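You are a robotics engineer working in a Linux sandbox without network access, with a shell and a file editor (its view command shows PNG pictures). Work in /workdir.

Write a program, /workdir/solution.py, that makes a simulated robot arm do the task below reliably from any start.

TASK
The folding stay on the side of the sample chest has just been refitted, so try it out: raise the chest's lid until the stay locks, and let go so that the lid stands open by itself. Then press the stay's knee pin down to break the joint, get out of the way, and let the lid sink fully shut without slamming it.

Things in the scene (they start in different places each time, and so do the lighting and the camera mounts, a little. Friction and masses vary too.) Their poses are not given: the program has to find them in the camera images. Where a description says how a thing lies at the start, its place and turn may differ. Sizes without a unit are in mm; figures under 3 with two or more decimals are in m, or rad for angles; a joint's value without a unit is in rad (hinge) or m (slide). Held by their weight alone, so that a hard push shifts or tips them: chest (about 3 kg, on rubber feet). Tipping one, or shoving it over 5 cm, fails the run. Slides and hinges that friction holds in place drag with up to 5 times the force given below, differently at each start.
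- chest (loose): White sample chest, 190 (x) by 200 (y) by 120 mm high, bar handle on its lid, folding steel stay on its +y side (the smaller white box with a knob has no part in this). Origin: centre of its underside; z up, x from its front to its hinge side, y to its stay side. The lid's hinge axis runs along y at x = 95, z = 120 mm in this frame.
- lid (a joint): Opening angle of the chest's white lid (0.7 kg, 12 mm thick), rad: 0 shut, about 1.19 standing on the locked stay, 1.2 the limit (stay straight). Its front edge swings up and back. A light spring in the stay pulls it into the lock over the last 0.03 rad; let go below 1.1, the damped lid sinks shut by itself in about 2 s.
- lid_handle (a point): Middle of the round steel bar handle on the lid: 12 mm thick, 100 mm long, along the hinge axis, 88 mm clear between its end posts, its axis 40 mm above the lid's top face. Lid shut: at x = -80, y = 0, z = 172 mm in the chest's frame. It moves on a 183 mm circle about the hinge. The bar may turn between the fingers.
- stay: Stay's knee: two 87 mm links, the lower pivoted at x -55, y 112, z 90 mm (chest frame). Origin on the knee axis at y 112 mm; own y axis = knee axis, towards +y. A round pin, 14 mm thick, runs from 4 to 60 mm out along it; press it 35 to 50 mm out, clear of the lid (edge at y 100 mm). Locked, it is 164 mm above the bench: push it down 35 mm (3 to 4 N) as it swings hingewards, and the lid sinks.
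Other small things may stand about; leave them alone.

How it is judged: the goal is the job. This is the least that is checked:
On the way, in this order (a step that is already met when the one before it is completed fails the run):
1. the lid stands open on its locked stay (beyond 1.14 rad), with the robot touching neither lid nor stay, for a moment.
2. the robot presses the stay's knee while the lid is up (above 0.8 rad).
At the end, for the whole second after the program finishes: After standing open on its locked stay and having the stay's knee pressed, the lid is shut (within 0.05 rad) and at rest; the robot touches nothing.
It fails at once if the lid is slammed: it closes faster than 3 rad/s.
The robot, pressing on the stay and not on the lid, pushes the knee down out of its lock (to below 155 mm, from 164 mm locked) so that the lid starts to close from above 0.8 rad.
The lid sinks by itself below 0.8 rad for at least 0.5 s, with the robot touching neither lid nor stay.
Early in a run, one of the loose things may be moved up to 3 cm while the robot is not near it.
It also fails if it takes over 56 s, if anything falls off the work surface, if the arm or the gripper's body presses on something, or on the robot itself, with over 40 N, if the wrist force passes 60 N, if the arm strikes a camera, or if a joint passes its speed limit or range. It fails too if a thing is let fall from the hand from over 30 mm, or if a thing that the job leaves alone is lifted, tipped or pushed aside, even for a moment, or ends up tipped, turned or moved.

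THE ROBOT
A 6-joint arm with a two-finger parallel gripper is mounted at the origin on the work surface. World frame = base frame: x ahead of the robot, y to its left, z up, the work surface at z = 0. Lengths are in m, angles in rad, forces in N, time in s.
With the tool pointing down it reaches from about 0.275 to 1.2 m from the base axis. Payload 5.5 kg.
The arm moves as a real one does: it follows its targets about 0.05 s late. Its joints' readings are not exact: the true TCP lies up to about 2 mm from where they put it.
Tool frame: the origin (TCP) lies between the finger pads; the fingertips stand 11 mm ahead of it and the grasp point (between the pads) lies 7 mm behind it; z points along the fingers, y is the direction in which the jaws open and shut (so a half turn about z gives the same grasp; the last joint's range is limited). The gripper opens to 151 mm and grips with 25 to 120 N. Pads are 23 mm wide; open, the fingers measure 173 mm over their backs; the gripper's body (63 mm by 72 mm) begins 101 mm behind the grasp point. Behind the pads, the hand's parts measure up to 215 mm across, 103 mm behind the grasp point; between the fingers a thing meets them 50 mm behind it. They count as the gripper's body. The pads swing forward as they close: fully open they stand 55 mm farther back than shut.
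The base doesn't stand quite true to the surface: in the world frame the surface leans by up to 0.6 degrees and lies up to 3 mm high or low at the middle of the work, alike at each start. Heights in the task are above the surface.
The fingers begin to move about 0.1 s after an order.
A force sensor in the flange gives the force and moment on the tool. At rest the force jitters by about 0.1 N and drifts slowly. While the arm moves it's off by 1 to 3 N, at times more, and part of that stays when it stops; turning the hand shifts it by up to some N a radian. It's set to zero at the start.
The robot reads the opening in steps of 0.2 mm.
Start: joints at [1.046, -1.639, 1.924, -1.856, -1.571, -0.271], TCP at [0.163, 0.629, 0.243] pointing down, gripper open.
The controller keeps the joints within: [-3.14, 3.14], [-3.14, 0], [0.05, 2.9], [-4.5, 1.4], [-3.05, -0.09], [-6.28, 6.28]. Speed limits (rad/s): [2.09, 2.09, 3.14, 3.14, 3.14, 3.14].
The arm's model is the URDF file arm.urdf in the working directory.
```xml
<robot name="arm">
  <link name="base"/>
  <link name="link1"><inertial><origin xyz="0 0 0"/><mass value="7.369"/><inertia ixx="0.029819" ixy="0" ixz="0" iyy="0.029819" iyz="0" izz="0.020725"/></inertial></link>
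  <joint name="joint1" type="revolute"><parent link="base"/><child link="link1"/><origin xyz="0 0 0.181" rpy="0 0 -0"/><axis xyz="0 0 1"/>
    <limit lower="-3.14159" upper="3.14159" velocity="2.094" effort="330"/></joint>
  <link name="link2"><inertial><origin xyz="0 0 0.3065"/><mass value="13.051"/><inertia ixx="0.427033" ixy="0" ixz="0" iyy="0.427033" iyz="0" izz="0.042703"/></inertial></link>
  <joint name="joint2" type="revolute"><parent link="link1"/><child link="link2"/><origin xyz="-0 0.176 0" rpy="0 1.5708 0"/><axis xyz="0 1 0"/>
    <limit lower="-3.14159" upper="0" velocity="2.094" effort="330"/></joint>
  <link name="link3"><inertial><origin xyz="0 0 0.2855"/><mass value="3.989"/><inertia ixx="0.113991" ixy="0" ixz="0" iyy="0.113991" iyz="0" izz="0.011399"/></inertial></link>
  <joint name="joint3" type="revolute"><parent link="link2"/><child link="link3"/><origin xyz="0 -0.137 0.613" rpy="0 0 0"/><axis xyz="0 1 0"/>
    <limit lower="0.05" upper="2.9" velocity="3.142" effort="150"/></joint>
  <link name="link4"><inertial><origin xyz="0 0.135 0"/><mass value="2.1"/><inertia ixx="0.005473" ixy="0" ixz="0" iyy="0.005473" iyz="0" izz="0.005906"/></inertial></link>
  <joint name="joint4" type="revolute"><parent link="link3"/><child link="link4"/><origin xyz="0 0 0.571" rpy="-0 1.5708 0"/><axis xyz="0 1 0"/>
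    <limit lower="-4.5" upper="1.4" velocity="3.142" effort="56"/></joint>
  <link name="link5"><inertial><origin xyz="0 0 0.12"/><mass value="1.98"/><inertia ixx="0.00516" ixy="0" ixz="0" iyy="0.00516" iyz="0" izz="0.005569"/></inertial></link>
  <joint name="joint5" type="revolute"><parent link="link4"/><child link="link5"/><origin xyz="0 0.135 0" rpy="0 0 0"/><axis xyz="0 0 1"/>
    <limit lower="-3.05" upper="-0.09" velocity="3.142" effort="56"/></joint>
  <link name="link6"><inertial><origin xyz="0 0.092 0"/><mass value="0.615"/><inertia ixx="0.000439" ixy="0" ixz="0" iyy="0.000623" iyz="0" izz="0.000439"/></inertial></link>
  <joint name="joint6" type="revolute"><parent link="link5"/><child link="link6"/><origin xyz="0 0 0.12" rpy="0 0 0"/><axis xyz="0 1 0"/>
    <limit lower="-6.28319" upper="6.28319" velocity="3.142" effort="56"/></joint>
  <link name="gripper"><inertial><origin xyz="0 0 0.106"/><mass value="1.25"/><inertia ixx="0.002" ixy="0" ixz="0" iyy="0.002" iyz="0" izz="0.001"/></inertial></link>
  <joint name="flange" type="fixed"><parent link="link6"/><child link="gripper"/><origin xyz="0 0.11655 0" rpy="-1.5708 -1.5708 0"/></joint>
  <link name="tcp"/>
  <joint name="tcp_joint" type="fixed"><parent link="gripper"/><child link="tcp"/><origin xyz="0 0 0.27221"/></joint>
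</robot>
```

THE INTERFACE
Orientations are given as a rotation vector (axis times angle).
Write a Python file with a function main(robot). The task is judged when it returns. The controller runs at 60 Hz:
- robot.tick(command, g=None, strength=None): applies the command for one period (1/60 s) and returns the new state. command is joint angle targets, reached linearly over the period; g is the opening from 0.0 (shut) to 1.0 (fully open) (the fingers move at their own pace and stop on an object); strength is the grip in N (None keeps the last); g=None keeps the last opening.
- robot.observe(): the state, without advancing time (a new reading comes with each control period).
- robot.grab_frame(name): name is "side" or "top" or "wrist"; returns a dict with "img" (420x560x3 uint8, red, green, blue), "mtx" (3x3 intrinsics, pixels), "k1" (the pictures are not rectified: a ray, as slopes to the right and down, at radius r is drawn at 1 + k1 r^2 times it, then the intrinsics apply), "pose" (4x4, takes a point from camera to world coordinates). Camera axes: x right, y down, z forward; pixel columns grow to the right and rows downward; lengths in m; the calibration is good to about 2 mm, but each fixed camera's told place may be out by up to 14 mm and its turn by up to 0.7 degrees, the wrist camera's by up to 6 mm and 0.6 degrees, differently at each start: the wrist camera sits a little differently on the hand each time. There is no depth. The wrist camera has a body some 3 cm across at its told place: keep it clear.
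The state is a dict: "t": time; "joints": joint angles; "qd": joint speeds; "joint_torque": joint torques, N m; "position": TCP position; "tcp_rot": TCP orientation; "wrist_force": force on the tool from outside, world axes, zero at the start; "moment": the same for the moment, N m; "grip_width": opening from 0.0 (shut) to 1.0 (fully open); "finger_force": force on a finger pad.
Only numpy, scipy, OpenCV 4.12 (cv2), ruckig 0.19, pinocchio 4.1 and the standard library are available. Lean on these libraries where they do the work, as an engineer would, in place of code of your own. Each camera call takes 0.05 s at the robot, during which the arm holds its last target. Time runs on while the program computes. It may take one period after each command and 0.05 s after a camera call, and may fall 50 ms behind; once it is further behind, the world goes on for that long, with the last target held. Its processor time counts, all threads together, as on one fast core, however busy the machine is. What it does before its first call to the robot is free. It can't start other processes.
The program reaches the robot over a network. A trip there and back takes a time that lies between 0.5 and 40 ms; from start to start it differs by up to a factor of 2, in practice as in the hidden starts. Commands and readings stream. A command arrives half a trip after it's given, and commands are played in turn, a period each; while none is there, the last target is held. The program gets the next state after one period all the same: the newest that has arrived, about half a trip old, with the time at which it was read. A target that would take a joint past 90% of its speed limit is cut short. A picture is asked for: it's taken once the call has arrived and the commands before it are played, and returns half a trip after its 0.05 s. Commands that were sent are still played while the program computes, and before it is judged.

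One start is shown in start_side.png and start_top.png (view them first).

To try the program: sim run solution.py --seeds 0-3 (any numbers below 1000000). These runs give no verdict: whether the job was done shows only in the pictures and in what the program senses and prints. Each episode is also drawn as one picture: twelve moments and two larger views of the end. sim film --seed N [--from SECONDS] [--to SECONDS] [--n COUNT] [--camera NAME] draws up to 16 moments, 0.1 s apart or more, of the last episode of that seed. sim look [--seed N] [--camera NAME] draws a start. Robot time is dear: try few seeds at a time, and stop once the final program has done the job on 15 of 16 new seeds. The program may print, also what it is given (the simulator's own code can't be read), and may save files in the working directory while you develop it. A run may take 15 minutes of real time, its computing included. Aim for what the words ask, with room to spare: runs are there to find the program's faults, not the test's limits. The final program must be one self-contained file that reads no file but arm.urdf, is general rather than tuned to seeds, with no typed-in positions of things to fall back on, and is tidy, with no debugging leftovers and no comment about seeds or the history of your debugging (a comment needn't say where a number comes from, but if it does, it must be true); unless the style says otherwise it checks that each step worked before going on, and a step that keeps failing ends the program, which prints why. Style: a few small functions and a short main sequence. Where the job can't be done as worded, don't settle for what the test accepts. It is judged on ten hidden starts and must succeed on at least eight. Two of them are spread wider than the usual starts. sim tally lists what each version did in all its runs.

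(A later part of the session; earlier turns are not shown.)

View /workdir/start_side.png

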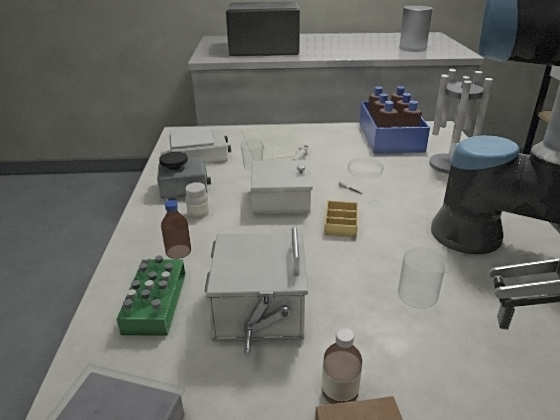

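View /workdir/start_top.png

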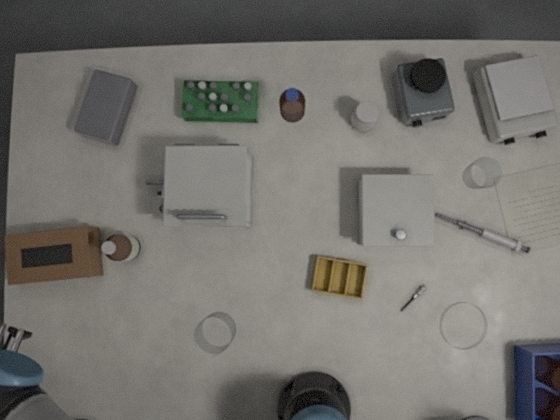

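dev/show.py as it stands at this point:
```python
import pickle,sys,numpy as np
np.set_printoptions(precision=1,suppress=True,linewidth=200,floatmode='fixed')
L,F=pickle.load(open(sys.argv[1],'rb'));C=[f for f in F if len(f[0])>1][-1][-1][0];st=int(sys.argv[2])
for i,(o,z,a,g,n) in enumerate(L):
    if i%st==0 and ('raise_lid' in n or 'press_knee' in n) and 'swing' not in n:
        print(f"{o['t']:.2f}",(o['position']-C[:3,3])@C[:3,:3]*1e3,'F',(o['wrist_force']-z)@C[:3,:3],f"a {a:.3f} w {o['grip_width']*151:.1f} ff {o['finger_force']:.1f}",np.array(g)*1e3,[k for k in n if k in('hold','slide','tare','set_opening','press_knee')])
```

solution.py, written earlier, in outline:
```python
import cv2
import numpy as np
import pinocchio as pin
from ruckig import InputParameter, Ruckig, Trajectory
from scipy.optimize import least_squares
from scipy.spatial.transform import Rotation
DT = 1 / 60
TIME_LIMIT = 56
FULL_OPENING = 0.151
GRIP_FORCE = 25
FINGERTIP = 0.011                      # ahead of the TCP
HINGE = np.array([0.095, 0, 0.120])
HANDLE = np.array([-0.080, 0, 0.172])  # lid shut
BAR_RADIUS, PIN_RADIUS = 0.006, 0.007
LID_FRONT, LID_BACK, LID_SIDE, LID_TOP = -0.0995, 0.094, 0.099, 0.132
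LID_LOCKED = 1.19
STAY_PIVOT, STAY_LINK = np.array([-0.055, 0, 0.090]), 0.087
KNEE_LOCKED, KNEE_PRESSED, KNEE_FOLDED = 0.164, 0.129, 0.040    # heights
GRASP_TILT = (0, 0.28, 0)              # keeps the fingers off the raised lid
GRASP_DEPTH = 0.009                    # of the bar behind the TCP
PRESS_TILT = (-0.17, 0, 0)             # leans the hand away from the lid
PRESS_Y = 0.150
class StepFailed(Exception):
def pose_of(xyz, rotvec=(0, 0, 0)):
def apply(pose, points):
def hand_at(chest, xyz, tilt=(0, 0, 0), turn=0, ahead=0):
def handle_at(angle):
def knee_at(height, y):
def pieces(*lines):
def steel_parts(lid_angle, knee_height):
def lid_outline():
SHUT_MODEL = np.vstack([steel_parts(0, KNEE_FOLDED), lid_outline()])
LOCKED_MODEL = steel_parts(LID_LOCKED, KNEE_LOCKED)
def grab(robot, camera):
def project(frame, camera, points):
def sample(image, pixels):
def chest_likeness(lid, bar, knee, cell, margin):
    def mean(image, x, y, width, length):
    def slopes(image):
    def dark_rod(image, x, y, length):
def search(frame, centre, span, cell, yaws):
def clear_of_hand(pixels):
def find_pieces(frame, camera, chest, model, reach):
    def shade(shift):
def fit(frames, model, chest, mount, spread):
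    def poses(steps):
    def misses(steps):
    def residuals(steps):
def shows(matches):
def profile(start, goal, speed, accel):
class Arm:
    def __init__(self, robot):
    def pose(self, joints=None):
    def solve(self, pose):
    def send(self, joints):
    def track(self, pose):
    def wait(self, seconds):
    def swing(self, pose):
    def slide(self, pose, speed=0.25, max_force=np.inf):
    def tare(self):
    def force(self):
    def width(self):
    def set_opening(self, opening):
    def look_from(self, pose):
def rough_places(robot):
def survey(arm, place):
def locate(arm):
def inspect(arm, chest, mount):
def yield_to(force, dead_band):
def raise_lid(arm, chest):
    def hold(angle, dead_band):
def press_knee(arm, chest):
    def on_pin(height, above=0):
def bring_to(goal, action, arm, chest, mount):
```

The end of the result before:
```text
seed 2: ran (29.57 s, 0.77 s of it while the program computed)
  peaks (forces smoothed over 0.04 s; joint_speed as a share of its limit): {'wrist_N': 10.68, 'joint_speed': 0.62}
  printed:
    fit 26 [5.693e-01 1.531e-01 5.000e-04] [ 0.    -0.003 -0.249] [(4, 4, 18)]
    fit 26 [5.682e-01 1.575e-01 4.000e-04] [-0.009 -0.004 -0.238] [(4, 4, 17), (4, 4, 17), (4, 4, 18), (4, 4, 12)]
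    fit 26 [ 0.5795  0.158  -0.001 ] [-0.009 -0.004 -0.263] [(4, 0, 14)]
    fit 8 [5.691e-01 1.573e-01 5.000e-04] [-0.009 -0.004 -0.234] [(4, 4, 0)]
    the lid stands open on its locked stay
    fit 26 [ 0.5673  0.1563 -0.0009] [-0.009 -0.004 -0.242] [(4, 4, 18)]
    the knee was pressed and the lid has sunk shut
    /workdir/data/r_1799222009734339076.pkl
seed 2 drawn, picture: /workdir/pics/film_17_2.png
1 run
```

```bash
cd /workdir; cat > dev/draw.py <<'E'
import pickle,sys,numpy as np,cv2
sys.path.insert(0,'.');from solution import *
def draw(f,model,T,X,m):
    im=f['img'][...,::-1].copy()
    for p,k in zip(project(f,f['pose']@X,apply(T,(model[:,:3]+model[:,3:6])/2)),m): cv2.circle(im,tuple((p*16).astype(int)),28,(0,255,0) if k else (0,0,255),-1,16,4)
    return im
if __name__=="__main__":
  ims=[]
  for fn in sys.argv[1:]:
    L,F=pickle.load(open(fn,'rb'))
    for fs,model,_,_,_,(T,X,M) in F[1:]: ims+=[draw(f,model,T,X,m) for f,m in zip(fs,M)]
  ims+=[ims[0]*0]*(-len(ims)%4)
  cv2.imwrite('a.png',np.vstack([np.hstack(ims[i:i+4]) for i in range(0,len(ims),4)]))
E
f=$(ls data/r_*|tail -1); python3 dev/draw.py $f; python3 dev/show.py $f 5
```

View /workdir/a.png

View /workdir/pics/film_17_2.png

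```text
9.30 [-63.9  -0.0 229.2] F [ 0.5 -0.8 -1.5] a nan w 105.2 ff 0.0 [0.0 0.0] ['set_opening']
9.38 [-63.5  -0.1 229.5] F [-0.1 -0.2 -0.5] a nan w 87.9 ff 0.0 [0.0 0.0] ['set_opening']
9.47 [-63.4  -0.0 229.6] F [ 0.1 -0.1 -0.5] a nan w 73.9 ff 0.0 [0.0 0.0] ['set_opening']
9.55 [-63.4   0.0 229.6] F [-0.1 -0.2 -0.4] a nan w 60.6 ff 0.0 [0.0 0.0] ['set_opening']
9.63 [-63.4  -0.0 229.7] F [ 0.0 -0.3 -0.3] a nan w 47.3 ff 0.0 [0.0 0.0] ['set_opening']
9.72 [-63.4   0.0 229.7] F [ 0.3 -0.2 -0.0] a nan w 36.2 ff 0.0 [0.0 0.0] ['tare']
9.80 [-63.4  -0.0 229.7] F [ 0.2 -0.3 -0.2] a nan w 36.0 ff 0.0 [0.0 0.0] ['tare']
9.88 [-63.4  -0.0 229.7] F [ 0.1 -0.1 -0.3] a nan w 36.0 ff 0.0 [0.0 0.0] ['tare']
9.97 [-63.4   0.0 229.7] F [-0.0 -0.1  0.0] a nan w 36.0 ff 0.0 [0.0 0.0] ['slide']
10.05 [-63.4   0.0 229.5] F [ 0.3 -0.1  0.8] a nan w 36.0 ff 0.0 [0.0 0.0] ['slide']
10.13 [-63.9   0.1 227.4] F [ 0.9 -0.4  0.8] a nan w 36.0 ff 0.0 [0.0 0.0] ['slide']
10.22 [-65.5   0.0 222.0] F [ 0.5 -0.2  0.4] a nan w 36.0 ff 0.0 [0.0 0.0] ['slide']
10.30 [-67.5   0.0 215.4] F [ 0.9 -0.1 -0.5] a nan w 36.0 ff 0.0 [0.0 0.0] ['slide']
10.38 [-69.4   0.0 208.9] F [-0.2  0.3  0.2] a nan w 36.0 ff 0.0 [0.0 0.0] ['slide']
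10.47 [-71.2   0.0 202.5] F [-0.4 -0.2 -0.5] a nan w 36.0 ff 0.0 [0.0 0.0] ['slide']
10.55 [-73.1  -0.0 196.1] F [ 0.4  0.1 -0.2] a nan w 36.0 ff 0.0 [0.0 0.0] ['slide']
10.63 [-74.9   0.0 189.7] F [ 0.5  0.2 -1.1] a nan w 36.0 ff 0.0 [0.0 0.0] ['slide']
10.72 [-76.7  -0.0 183.3] F [ 0.7  0.9 -0.2] a nan w 36.0 ff 0.0 [0.0 0.0] ['slide']
10.80 [-78.6   0.0 176.9] F [ 0.2 -0.2  0.5] a nan w 36.0 ff 0.0 [0.0 0.0] ['slide']
10.88 [-80.4  -0.0 170.5] F [-0.2 -0.7 -0.5] a nan w 36.0 ff 0.0 [0.0 0.0] ['slide']
10.97 [-82.1  -0.0 165.2] F [ 0.0  0.2 -1.1] a nan w 36.0 ff 0.0 [0.0 0.0] ['slide']
11.05 [-82.8  -0.1 163.2] F [ 0.3 -0.2 -0.7] a nan w 36.0 ff 0.0 [0.0 0.0] ['slide']
11.13 [-82.6  -0.0 163.2] F [ 0.5 -0.2 -0.0] a nan w 36.0 ff 0.0 [0.0 0.0] ['tare']
11.22 [-82.5  -0.0 163.3] F [0.2 0.1 0.0] a nan w 36.0 ff 0.0 [0.0 0.0] ['tare']
11.30 [-82.5   0.0 163.4] F [ 0.3 -0.1  0.1] a nan w 36.0 ff 0.0 [0.0 0.0] ['tare']
11.38 [-82.5   0.0 163.3] F [ 0.1 -0.1 -0.1] a 0.000 w 36.0 ff 0.0 [0.0 0.0] ['hold']
11.47 [-82.5   0.0 163.3] F [ 0.0 -0.2 -0.3] a 0.000 w 31.0 ff 0.0 [0.0 0.0] ['hold']
11.55 [-82.5  -0.0 163.3] F [0.0 0.0 0.1] a 0.000 w 20.2 ff 0.0 [0.0 0.0] ['hold']
11.63 [-82.5   0.0 163.4] F [-0.1 -0.2 -0.1] a 0.000 w 18.5 ff 0.0 [0.0 0.0] ['hold']
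11.72 [-82.5  -0.0 163.3] F [ 0.2 -0.1  0.1] a 0.000 w 16.8 ff 0.0 [0.0 0.0] ['hold']
11.80 [-82.5   0.0 163.4] F [-0.3  0.1 -0.1] a 0.000 w 15.3 ff 0.0 [0.0 0.0] ['hold']
11.88 [-82.5  -0.0 163.4] F [-0.6 -0.3  0.8] a 0.000 w 13.8 ff 0.6 [0.0 0.0] ['hold']
11.97 [-82.9   0.0 163.4] F [-7.0 -0.8  9.1] a 0.000 w 12.3 ff 4.6 [ 0.3 -0.0] ['hold']
12.05 [-83.2   0.0 163.7] F [-2.7 -1.0  6.6] a 0.000 w 10.8 ff 15.7 [ 0.8 -0.0] ['hold']
12.13 [-83.3   0.0 163.8] F [-0.4 -0.4  2.9] a 0.000 w 10.3 ff 24.5 [ 1.0 -0.0] ['hold']
12.22 [-83.3  -0.0 163.8] F [ 0.0 -0.3  3.2] a 0.000 w 10.3 ff 24.5 [ 1.0 -0.0] ['hold']
12.30 [-83.3   0.0 163.8] F [-0.1 -0.2  3.1] a 0.000 w 10.3 ff 24.5 [ 1.0 -0.0] ['hold']
12.38 [-83.3   0.0 163.8] F [ 0.0 -0.4  2.8] a 0.000 w 10.3 ff 24.5 [ 1.0 -0.0] ['hold']
12.47 [-83.3  -0.0 163.8] F [ 0.1 -0.4  2.8] a 0.000 w 10.3 ff 24.5 [ 1.0 -0.0] ['hold']
12.55 [-83.3   0.0 163.8] F [ 0.1 -0.5  2.7] a 0.000 w 10.3 ff 24.5 [ 1.0 -0.0] ['hold']
12.63 [-83.3   0.0 163.8] F [ 0.3 -0.5  2.6] a 0.000 w 10.3 ff 24.5 [ 1.0 -0.0] ['hold']
12.72 [-83.3  -0.0 163.9] F [ 1.0  0.3 -2.0] a 0.004 w 10.3 ff 24.6 [ 1.0 -0.0] ['hold']
12.80 [-83.2  -0.1 164.5] F [ 1.7  0.9 -5.9] a 0.012 w 10.3 ff 24.8 [ 0.9 -0.0] ['hold']
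12.88 [-82.7  -0.1 166.3] F [ 1.0  0.8 -6.2] a 0.026 w 10.3 ff 24.8 [ 0.9 -0.0] ['hold']
12.97 [-81.8  -0.1 169.0] F [ 0.7  0.4 -6.8] a 0.046 w 10.1 ff 24.8 [ 0.8 -0.0] ['hold']
13.05 [-80.5  -0.1 172.7] F [ 0.3  0.7 -7.8] a 0.071 w 10.1 ff 24.8 [ 0.8 -0.0] ['hold']
13.13 [-78.9  -0.2 177.2] F [-1.0 -0.1 -7.8] a 0.100 w 10.1 ff 24.9 [ 0.7 -0.0] ['hold']
13.22 [-76.9  -0.2 182.1] F [-1.4 -0.6 -7.8] a 0.129 w 10.1 ff 24.9 [ 0.7 -0.0] ['hold']
13.30 [-74.8  -0.2 187.0] F [-2.2 -0.1 -7.1] a 0.158 w 10.1 ff 24.9 [ 0.7 -0.0] ['hold']
13.38 [-72.5  -0.2 191.8] F [-2.5 -1.5 -7.5] a 0.187 w 10.1 ff 24.9 [ 0.7 -0.0] ['hold']
13.47 [-70.1  -0.2 196.5] F [-3.2 -0.8 -7.0] a 0.217 w 10.1 ff 24.9 [ 0.7 -0.0] ['hold']
13.55 [-67.6  -0.2 201.2] F [-3.7 -0.9 -6.7] a 0.246 w 10.1 ff 24.9 [ 0.7 -0.0] ['hold']
13.63 [-65.0  -0.2 205.8] F [-3.5 -1.1 -5.9] a 0.275 w 10.1 ff 24.9 [ 0.7 -0.0] ['hold']
13.72 [-62.2  -0.2 210.3] F [-5.3 -1.9 -5.5] a 0.304 w 10.1 ff 25.0 [ 0.7 -0.0] ['hold']
13.80 [-59.3  -0.2 214.8] F [-5.9 -1.9 -5.0] a 0.333 w 10.1 ff 24.9 [ 0.7 -0.0] ['hold']
13.88 [-56.3  -0.3 219.1] F [-7.1 -1.6 -3.9] a 0.362 w 10.1 ff 24.9 [ 0.7 -0.0] ['hold']
13.97 [-53.1  -0.3 223.4] F [-8.3 -1.6 -3.3] a 0.392 w 10.1 ff 24.9 [ 0.8 -0.0] ['hold']
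14.05 [-49.9  -0.3 227.7] F [-7.5 -1.8 -2.9] a 0.421 w 10.1 ff 24.9 [ 0.9 -0.1] ['hold']
14.13 [-46.5  -0.3 231.8] F [-7.8 -1.7 -2.0] a 0.450 w 10.1 ff 24.9 [ 1.0 -0.1] ['hold']
14.22 [-43.0  -0.3 235.9] F [-7.9 -2.0 -2.9] a 0.479 w 10.1 ff 24.8 [ 1.1 -0.1] ['hold']
14.30 [-39.4  -0.3 239.9] F [-8.1 -1.5 -1.4] a 0.508 w 10.1 ff 24.9 [ 1.3 -0.1] ['hold']
14.38 [-35.6  -0.3 243.8] F [-8.1 -2.4 -1.6] a 0.537 w 10.1 ff 24.8 [ 1.4 -0.1] ['hold']
14.47 [-31.8  -0.3 247.6] F [-8.4 -2.3 -1.1] a 0.567 w 10.1 ff 24.9 [ 1.6 -0.1] ['hold']
14.55 [-27.8  -0.4 251.2] F [-8.8 -2.1 -1.1] a 0.596 w 10.1 ff 24.8 [ 1.7 -0.2] ['hold']
14.63 [-23.8  -0.4 254.8] F [-8.4 -2.1 -0.4] a 0.625 w 10.1 ff 24.8 [ 1.9 -0.2] ['hold']
14.72 [-19.6  -0.4 258.3] F [-7.4 -2.1 -0.7] a 0.654 w 10.1 ff 24.9 [ 2.1 -0.2] ['hold']
14.80 [-15.3  -0.4 261.6] F [-9.1 -2.7 -0.1] a 0.683 w 10.1 ff 24.8 [ 2.3 -0.2] ['hold']
14.88 [-11.0  -0.4 264.9] F [-8.4 -2.1  0.2] a 0.712 w 10.1 ff 24.8 [ 2.5 -0.2] ['hold']
14.97 [ -6.5  -0.4 268.0] F [-8.4 -2.1  1.2] a 0.742 w 10.1 ff 24.8 [ 2.6 -0.3] ['hold']
15.05 [ -2.0  -0.4 271.0] F [-8.0 -1.7  1.2] a 0.771 w 10.1 ff 24.8 [ 2.8 -0.3] ['hold']
15.13 [  2.7  -0.5 273.8] F [-8.1 -2.4  1.3] a 0.800 w 10.1 ff 24.8 [ 3.0 -0.3] ['hold']
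15.22 [  7.4  -0.5 276.6] F [-8.0 -1.7  0.9] a 0.829 w 10.1 ff 24.7 [ 3.2 -0.3] ['hold']
15.30 [ 12.2  -0.5 279.1] F [-7.8 -1.8  2.1] a 0.858 w 10.1 ff 24.7 [ 3.4 -0.3] ['hold']
15.38 [ 17.1  -0.5 281.6] F [-7.0 -2.0  2.7] a 0.887 w 10.1 ff 24.8 [ 3.6 -0.3] ['hold']
15.47 [ 22.0  -0.5 283.9] F [-7.5 -2.5  3.0] a 0.917 w 10.1 ff 24.7 [ 3.8 -0.3] ['hold']
15.55 [ 27.1  -0.5 286.1] F [-7.5 -2.0  2.6] a 0.946 w 10.1 ff 24.7 [ 4.0 -0.4] ['hold']
15.63 [ 32.2  -0.5 288.1] F [-7.4 -2.2  2.6] a 0.975 w 10.1 ff 24.7 [ 4.2 -0.4] ['hold']
15.72 [ 37.3  -0.5 290.0] F [-6.3 -2.6  3.3] a 1.004 w 10.1 ff 24.8 [ 4.4 -0.4] ['hold']
15.80 [ 42.5  -0.5 291.7] F [-6.7 -1.5  3.2] a 1.033 w 10.1 ff 24.6 [ 4.6 -0.4] ['hold']
15.88 [ 47.8  -0.5 293.3] F [-6.3 -1.6  3.8] a 1.062 w 10.1 ff 24.6 [ 4.8 -0.4] ['hold']
15.97 [ 52.8  -0.5 294.7] F [-4.7 -2.6  4.3] a 1.086 w 10.1 ff 24.8 [ 5.0 -0.4] ['hold']
16.05 [ 57.0  -0.6 295.7] F [-5.3 -2.0  3.0] a 1.105 w 10.1 ff 24.6 [ 5.2 -0.4] ['hold']
16.13 [ 60.2  -0.6 296.5] F [-4.8 -1.8  1.9] a 1.119 w 10.1 ff 24.6 [ 5.4 -0.4] ['hold']
16.22 [ 62.3  -0.6 296.9] F [-3.5 -2.3  3.1] a 1.127 w 10.1 ff 24.6 [ 5.4 -0.4] ['hold']
16.30 [ 63.4  -0.6 297.1] F [-3.2 -1.7  1.6] a 1.130 w 9.9 ff 24.6 [ 5.5 -0.4] ['hold']
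16.38 [ 63.7  -0.6 297.2] F [-3.6 -1.7  1.5] a 1.130 w 9.9 ff 24.6 [ 5.5 -0.4] ['hold']
16.47 [ 63.9  -0.6 297.2] F [-3.7 -2.1  1.3] a 1.134 w 9.9 ff 24.6 [ 5.5 -0.4] ['hold']
16.55 [ 64.7  -0.6 297.4] F [-3.3 -1.9  2.0] a 1.139 w 9.9 ff 24.7 [ 5.5 -0.4] ['hold']
16.63 [ 65.7  -0.6 297.6] F [-4.3 -1.6  2.1] a 1.144 w 9.9 ff 24.7 [ 5.6 -0.4] ['hold']
16.72 [ 66.6  -0.6 297.7] F [-3.8 -2.0  1.6] a 1.149 w 9.9 ff 24.6 [ 5.6 -0.4] ['hold']
16.80 [ 67.6  -0.6 297.9] F [-4.0 -2.1  1.6] a 1.154 w 9.9 ff 24.6 [ 5.6 -0.5] ['hold']
16.88 [ 68.5  -0.6 298.0] F [-4.0 -2.3  3.1] a 1.159 w 9.9 ff 24.7 [ 5.6 -0.5] ['hold']
16.97 [ 69.4  -0.6 298.2] F [-3.5 -2.0  1.6] a 1.164 w 9.9 ff 24.6 [ 5.7 -0.5] ['hold']
17.05 [ 70.4  -0.6 298.4] F [-3.7 -1.8  1.7] a 1.169 w 9.9 ff 24.6 [ 5.7 -0.5] ['hold']
17.13 [ 71.3  -0.6 298.5] F [-3.9 -1.7  1.7] a 1.174 w 9.9 ff 24.6 [ 5.7 -0.5] ['hold']
17.22 [ 72.2  -0.6 298.6] F [-3.9 -1.4  1.8] a 1.179 w 9.9 ff 24.6 [ 5.8 -0.5] ['hold']
17.30 [ 73.2  -0.6 298.8] F [-3.9 -1.5  3.1] a 1.184 w 9.9 ff 24.7 [ 5.8 -0.5] ['hold']
17.38 [ 74.1  -0.6 298.9] F [-4.0 -1.4  2.0] a 1.189 w 9.9 ff 24.6 [ 5.8 -0.5] ['hold']
17.47 [ 75.1  -0.6 299.0] F [-3.5 -1.7  1.5] a 1.194 w 9.9 ff 24.6 [ 5.9 -0.5] ['hold']
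17.55 [ 76.0  -0.6 299.1] F [-3.5 -1.4  2.1] a 1.199 w 9.9 ff 24.6 [ 5.9 -0.5] ['hold']
17.63 [ 77.0  -0.6 299.3] F [-3.0 -1.9  2.3] a 1.204 w 9.9 ff 24.6 [ 5.9 -0.5] ['hold']
17.72 [ 77.9  -0.6 299.4] F [-2.0 -1.8  3.8] a 1.209 w 9.9 ff 24.8 [ 5.9 -0.5] ['hold']
17.80 [ 78.9  -0.6 299.5] F [-2.7 -1.7  2.4] a 1.214 w 9.9 ff 24.6 [ 6.0 -0.5] ['hold']
17.88 [ 79.6  -0.6 299.5] F [-8.2 -1.4  3.5] a 1.219 w 9.9 ff 24.9 [ 6.0 -0.5] ['hold']
17.97 [ 79.9  -0.6 299.5] F [-8.2 -1.6  3.9] a nan w 9.9 ff 25.0 [0.0 0.0] ['set_opening']
18.05 [ 80.3  -0.5 299.5] F [-0.1 -0.2 -0.2] a nan w 17.5 ff 0.0 [0.0 0.0] ['set_opening']
18.13 [ 80.6  -0.5 299.6] F [-0.4  0.2 -0.1] a nan w 27.8 ff 0.0 [0.0 0.0] ['slide']
18.22 [ 80.6  -0.5 299.7] F [-0.5  0.2 -0.3] a nan w 28.1 ff 0.0 [0.0 0.0] ['slide']
18.30 [ 81.1  -0.5 301.8] F [-1.0  0.5 -1.6] a nan w 28.1 ff 0.0 [0.0 0.0] ['slide']
18.38 [ 83.0  -0.5 308.6] F [ 0.2 -0.2 -1.6] a nan w 28.1 ff 0.0 [0.0 0.0] ['slide']
18.47 [ 86.3  -0.5 319.7] F [-0.2  0.6 -0.5] a nan w 28.1 ff 0.0 [0.0 0.0] ['slide']
18.55 [ 89.9  -0.5 331.9] F [-0.6  0.9 -1.8] a nan w 28.1 ff 0.0 [0.0 0.0] ['slide']
18.63 [ 93.4  -0.5 344.0] F [-0.0  0.0 -1.0] a nan w 28.1 ff 0.0 [0.0 0.0] ['slide']
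18.72 [ 96.8  -0.5 355.5] F [ 0.1  0.4 -0.3] a nan w 28.1 ff 0.0 [0.0 0.0] ['slide']
18.80 [ 99.2  -0.5 363.7] F [0.6 0.7 1.3] a nan w 28.1 ff 0.0 [0.0 0.0] ['slide']
18.88 [100.2  -0.5 366.9] F [ 0.2  0.3 -0.1] a nan w 28.1 ff 0.0 [0.0 0.0] ['slide']
21.28 [-10.2 182.6 359.0] F [-0.8 -0.1  0.1] a nan w 39.2 ff 0.0 [0.0 0.0] ['set_opening', 'press_knee']
21.37 [-10.2 182.4 359.2] F [-0.6 -0.2 -0.1] a nan w 25.9 ff 0.0 [0.0 0.0] ['set_opening', 'press_knee']
21.45 [-10.1 182.3 359.3] F [-0.5 -0.2  0.1] a nan w 12.6 ff 0.0 [0.0 0.0] ['set_opening', 'press_knee']
21.53 [-10.1 182.3 359.3] F [-0.4  0.1  0.1] a nan w 0.5 ff 0.0 [0.0 0.0] ['tare', 'press_knee']
21.62 [-10.1 182.3 359.3] F [-0.4  0.2  0.2] a nan w 0.0 ff 0.0 [0.0 0.0] ['tare', 'press_knee']
21.70 [-10.1 182.3 359.3] F [-0.3 -0.0  0.3] a nan w 0.0 ff 0.0 [0.0 0.0] ['tare', 'press_knee']
21.78 [-10.1 182.3 359.3] F [-0.1 -0.0  0.0] a nan w 0.0 ff 0.0 [0.0 0.0] ['slide', 'press_knee']
21.87 [-10.1 182.2 359.1] F [ 0.2 -0.2  0.4] a nan w -0.0 ff 0.0 [0.0 0.0] ['slide', 'press_knee']
21.95 [ -9.9 181.9 357.0] F [ 0.6 -0.0  1.5] a nan w 0.0 ff 0.0 [0.0 0.0] ['slide', 'press_knee']
22.03 [ -9.9 180.6 350.0] F [0.1 0.3 2.0] a nan w 0.0 ff 0.0 [0.0 0.0] ['slide', 'press_knee']
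22.12 [ -9.8 178.3 337.5] F [0.1 0.7 2.2] a nan w -0.0 ff 0.0 [0.0 0.0] ['slide', 'press_knee']
22.20 [-10.0 175.3 321.5] F [-0.2  0.3  0.9] a nan w -0.0 ff 0.0 [0.0 0.0] ['slide', 'press_knee']
22.28 [-10.1 172.1 304.9] F [-0.0  0.0  0.7] a nan w -0.0 ff 0.0 [0.0 0.0] ['slide', 'press_knee']
22.37 [-10.1 169.0 288.4] F [ 1.1 -0.2  0.6] a nan w 0.0 ff 0.0 [0.0 0.0] ['slide', 'press_knee']
22.45 [-10.1 165.9 272.0] F [-0.4 -0.1  0.4] a nan w 0.0 ff 0.0 [0.0 0.0] ['slide', 'press_knee']
22.53 [-10.0 162.8 255.6] F [ 0.6 -0.0  0.2] a nan w 0.0 ff 0.0 [0.0 0.0] ['slide', 'press_knee']
22.62 [-10.0 159.8 239.3] F [0.2 0.1 1.0] a nan w -0.0 ff 0.0 [0.0 0.0] ['slide', 'press_knee']
22.70 [-10.0 156.7 223.1] F [0.3 0.4 0.9] a nan w -0.0 ff 0.0 [0.0 0.0] ['slide', 'press_knee']
22.78 [-10.2 154.0 209.1] F [-1.0  0.1 -0.6] a nan w 0.0 ff 0.0 [0.0 0.0] ['slide', 'press_knee']
22.87 [-10.3 152.3 200.3] F [ 0.5 -0.1 -1.1] a nan w -0.0 ff 0.0 [0.0 0.0] ['slide', 'press_knee']
22.95 [-10.3 151.7 196.7] F [ 0.3  0.4 -0.5] a nan w 0.0 ff 0.0 [0.0 0.0] ['slide', 'press_knee']
23.03 [-10.2 151.7 196.5] F [0.1 0.3 0.6] a nan w 0.0 ff 0.0 [0.0 0.0] ['tare', 'press_knee']
23.12 [-10.0 151.8 196.8] F [-0.2  0.1  0.8] a nan w -0.0 ff 0.0 [0.0 0.0] ['tare', 'press_knee']
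23.20 [-10.0 151.8 196.8] F [-0.1  0.4  0.9] a nan w 0.0 ff 0.0 [0.0 0.0] ['tare', 'press_knee']
23.28 [-10.0 151.8 196.9] F [-0.2 -0.2  0.2] a nan w 0.0 ff 0.0 [0.0 0.0] ['slide', 'press_knee']
23.37 [ -9.9 151.9 196.6] F [-0.2  0.3  1.0] a nan w 0.0 ff 0.0 [0.0 0.0] ['slide', 'press_knee']
23.45 [ -9.9 151.9 194.7] F [ 0.1 -0.5  0.1] a nan w -0.0 ff 0.0 [0.0 0.0] ['slide', 'press_knee']
23.53 [-10.0 151.8 192.0] F [ 0.4 -0.1 -0.3] a nan w 0.0 ff 0.0 [0.0 0.0] ['slide', 'press_knee']
23.62 [-10.0 151.8 189.5] F [ 0.5  0.2 -0.4] a nan w 0.0 ff 0.0 [0.0 0.0] ['slide', 'press_knee']
23.70 [-10.0 151.8 187.0] F [ 0.1 -0.0  0.0] a nan w -0.0 ff 0.0 [0.0 0.0] ['slide', 'press_knee']
23.78 [-10.0 151.8 184.5] F [-0.2 -0.4  2.0] a nan w 0.0 ff 1.2 [0.0 0.0] ['slide', 'press_knee']
23.87 [ -9.3 151.9 183.0] F [ 5.4 -1.5  8.3] a nan w 0.0 ff 4.2 [0.0 0.0] ['slide', 'press_knee']
23.95 [ -9.0 151.9 182.8] F [ 4.4 -1.5  8.1] a nan w 0.0 ff 3.9 [0.0 0.0] ['press_knee']
24.03 [ -8.8 152.0 182.7] F [ 3.3 -1.6  7.4] a nan w 0.0 ff 3.5 [0.0 0.0] ['press_knee']
24.12 [ -7.1 152.0 181.6] F [ 2.9 -1.6  5.9] a nan w 0.0 ff 2.9 [0.0 0.0] ['press_knee']
24.20 [ -3.9 152.0 179.1] F [ 3.0 -1.6  4.4] a nan w 0.0 ff 2.3 [0.0 0.0] ['press_knee']
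24.28 [ -0.8 151.9 176.4] F [ 2.1 -1.5  2.4] a nan w 0.0 ff 1.6 [0.0 0.0] ['press_knee']
24.37 [  2.0 151.9 173.7] F [ 1.5 -0.9  1.5] a nan w 0.0 ff 1.0 [0.0 0.0] ['press_knee']
24.45 [  4.6 151.9 171.0] F [ 0.8 -0.3  0.6] a nan w 0.0 ff 0.6 [0.0 0.0] ['press_knee']
24.53 [  7.0 151.9 168.4] F [-0.2 -0.5  0.4] a nan w 0.0 ff 0.3 [0.0 0.0] ['press_knee']
24.62 [  9.2 151.9 165.8] F [ 0.1 -0.2 -0.2] a nan w -0.0 ff 0.2 [0.0 0.0] ['press_knee']
24.70 [ 11.3 151.9 163.3] F [-0.2 -0.6 -0.9] a nan w -0.0 ff 0.1 [0.0 0.0] ['press_knee']
24.78 [ 13.3 151.9 160.8] F [-0.4 -0.1 -0.2] a nan w -0.0 ff 0.1 [0.0 0.0] ['press_knee']
24.87 [ 15.1 151.9 158.3] F [ 0.3 -0.5  0.1] a nan w -0.0 ff 0.1 [0.0 0.0] ['press_knee']
24.95 [ 16.9 151.9 155.8] F [ 0.3  0.3 -0.3] a nan w -0.0 ff 0.1 [0.0 0.0] ['press_knee']
25.03 [ 18.4 151.9 153.3] F [-0.2  0.1 -1.0] a nan w -0.0 ff 0.1 [0.0 0.0] ['press_knee']
25.12 [ 19.9 151.9 150.8] F [ 0.1  0.2 -0.3] a nan w -0.0 ff 0.1 [0.0 0.0] ['press_knee']
25.20 [ 21.2 151.9 148.4] F [ 0.3  0.3 -1.6] a nan w -0.0 ff 0.0 [0.0 0.0] ['press_knee']
25.28 [ 21.9 151.9 146.9] F [ 0.1 -0.0 -1.5] a nan w 0.0 ff 0.0 [0.0 0.0] ['press_knee']
25.37 [ 22.0 151.9 146.7] F [-0.1  0.1 -1.2] a nan w -0.0 ff 0.0 [0.0 0.0] ['slide', 'press_knee']
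25.45 [ 21.8 152.0 147.1] F [-0.3 -0.0 -2.1] a nan w 0.0 ff 0.0 [0.0 0.0] ['slide', 'press_knee']
25.53 [ 21.2 152.3 150.0] F [ 0.3 -0.7 -1.9] a nan w 0.0 ff 0.0 [0.0 0.0] ['slide', 'press_knee']
25.62 [ 19.9 153.4 158.1] F [ 0.1 -0.3 -2.7] a nan w -0.0 ff 0.0 [0.0 0.0] ['slide', 'press_knee']
25.70 [ 17.8 155.3 171.8] F [-0.0 -0.5 -1.7] a nan w 0.0 ff 0.0 [0.0 0.0] ['slide', 'press_knee']
25.78 [ 15.1 158.0 190.3] F [ 0.9  0.4 -1.7] a nan w 0.0 ff 0.0 [0.0 0.0] ['slide', 'press_knee']
25.87 [ 12.3 161.1 211.0] F [ 0.8  0.3 -0.9] a nan w -0.0 ff 0.0 [0.0 0.0] ['slide', 'press_knee']
25.95 [  9.2 164.0 231.5] F [-0.1  0.0 -1.0] a nan w -0.0 ff 0.0 [0.0 0.0] ['slide', 'press_knee']
26.03 [  6.1 167.0 252.0] F [-0.1 -0.0 -1.0] a nan w 0.0 ff 0.0 [0.0 0.0] ['slide', 'press_knee']
26.12 [  3.0 169.9 272.4] F [ 0.1 -1.4 -0.9] a nan w -0.0 ff 0.0 [0.0 0.0] ['slide', 'press_knee']
26.20 [ -0.1 172.8 292.8] F [ 0.2  0.0 -1.7] a nan w 0.0 ff 0.0 [0.0 0.0] ['slide', 'press_knee']
26.28 [ -3.1 175.7 313.1] F [-0.7 -0.2 -1.8] a nan w -0.0 ff 0.0 [0.0 0.0] ['slide', 'press_knee']
26.37 [ -5.9 178.5 332.1] F [-0.2 -0.1 -0.5] a nan w -0.0 ff 0.0 [0.0 0.0] ['slide', 'press_knee']
26.45 [ -7.9 180.6 346.8] F [ 0.2 -0.0  0.2] a nan w -0.0 ff 0.0 [0.0 0.0] ['slide', 'press_knee']
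26.53 [ -9.3 181.9 355.8] F [ 0.0 -0.6  0.5] a nan w -0.0 ff 0.0 [0.0 0.0] ['slide', 'press_knee']
26.62 [ -9.9 182.4 359.4] F [-0.0 -0.8 -0.1] a nan w 0.0 ff 0.0 [0.0 0.0] ['slide', 'press_knee']
```

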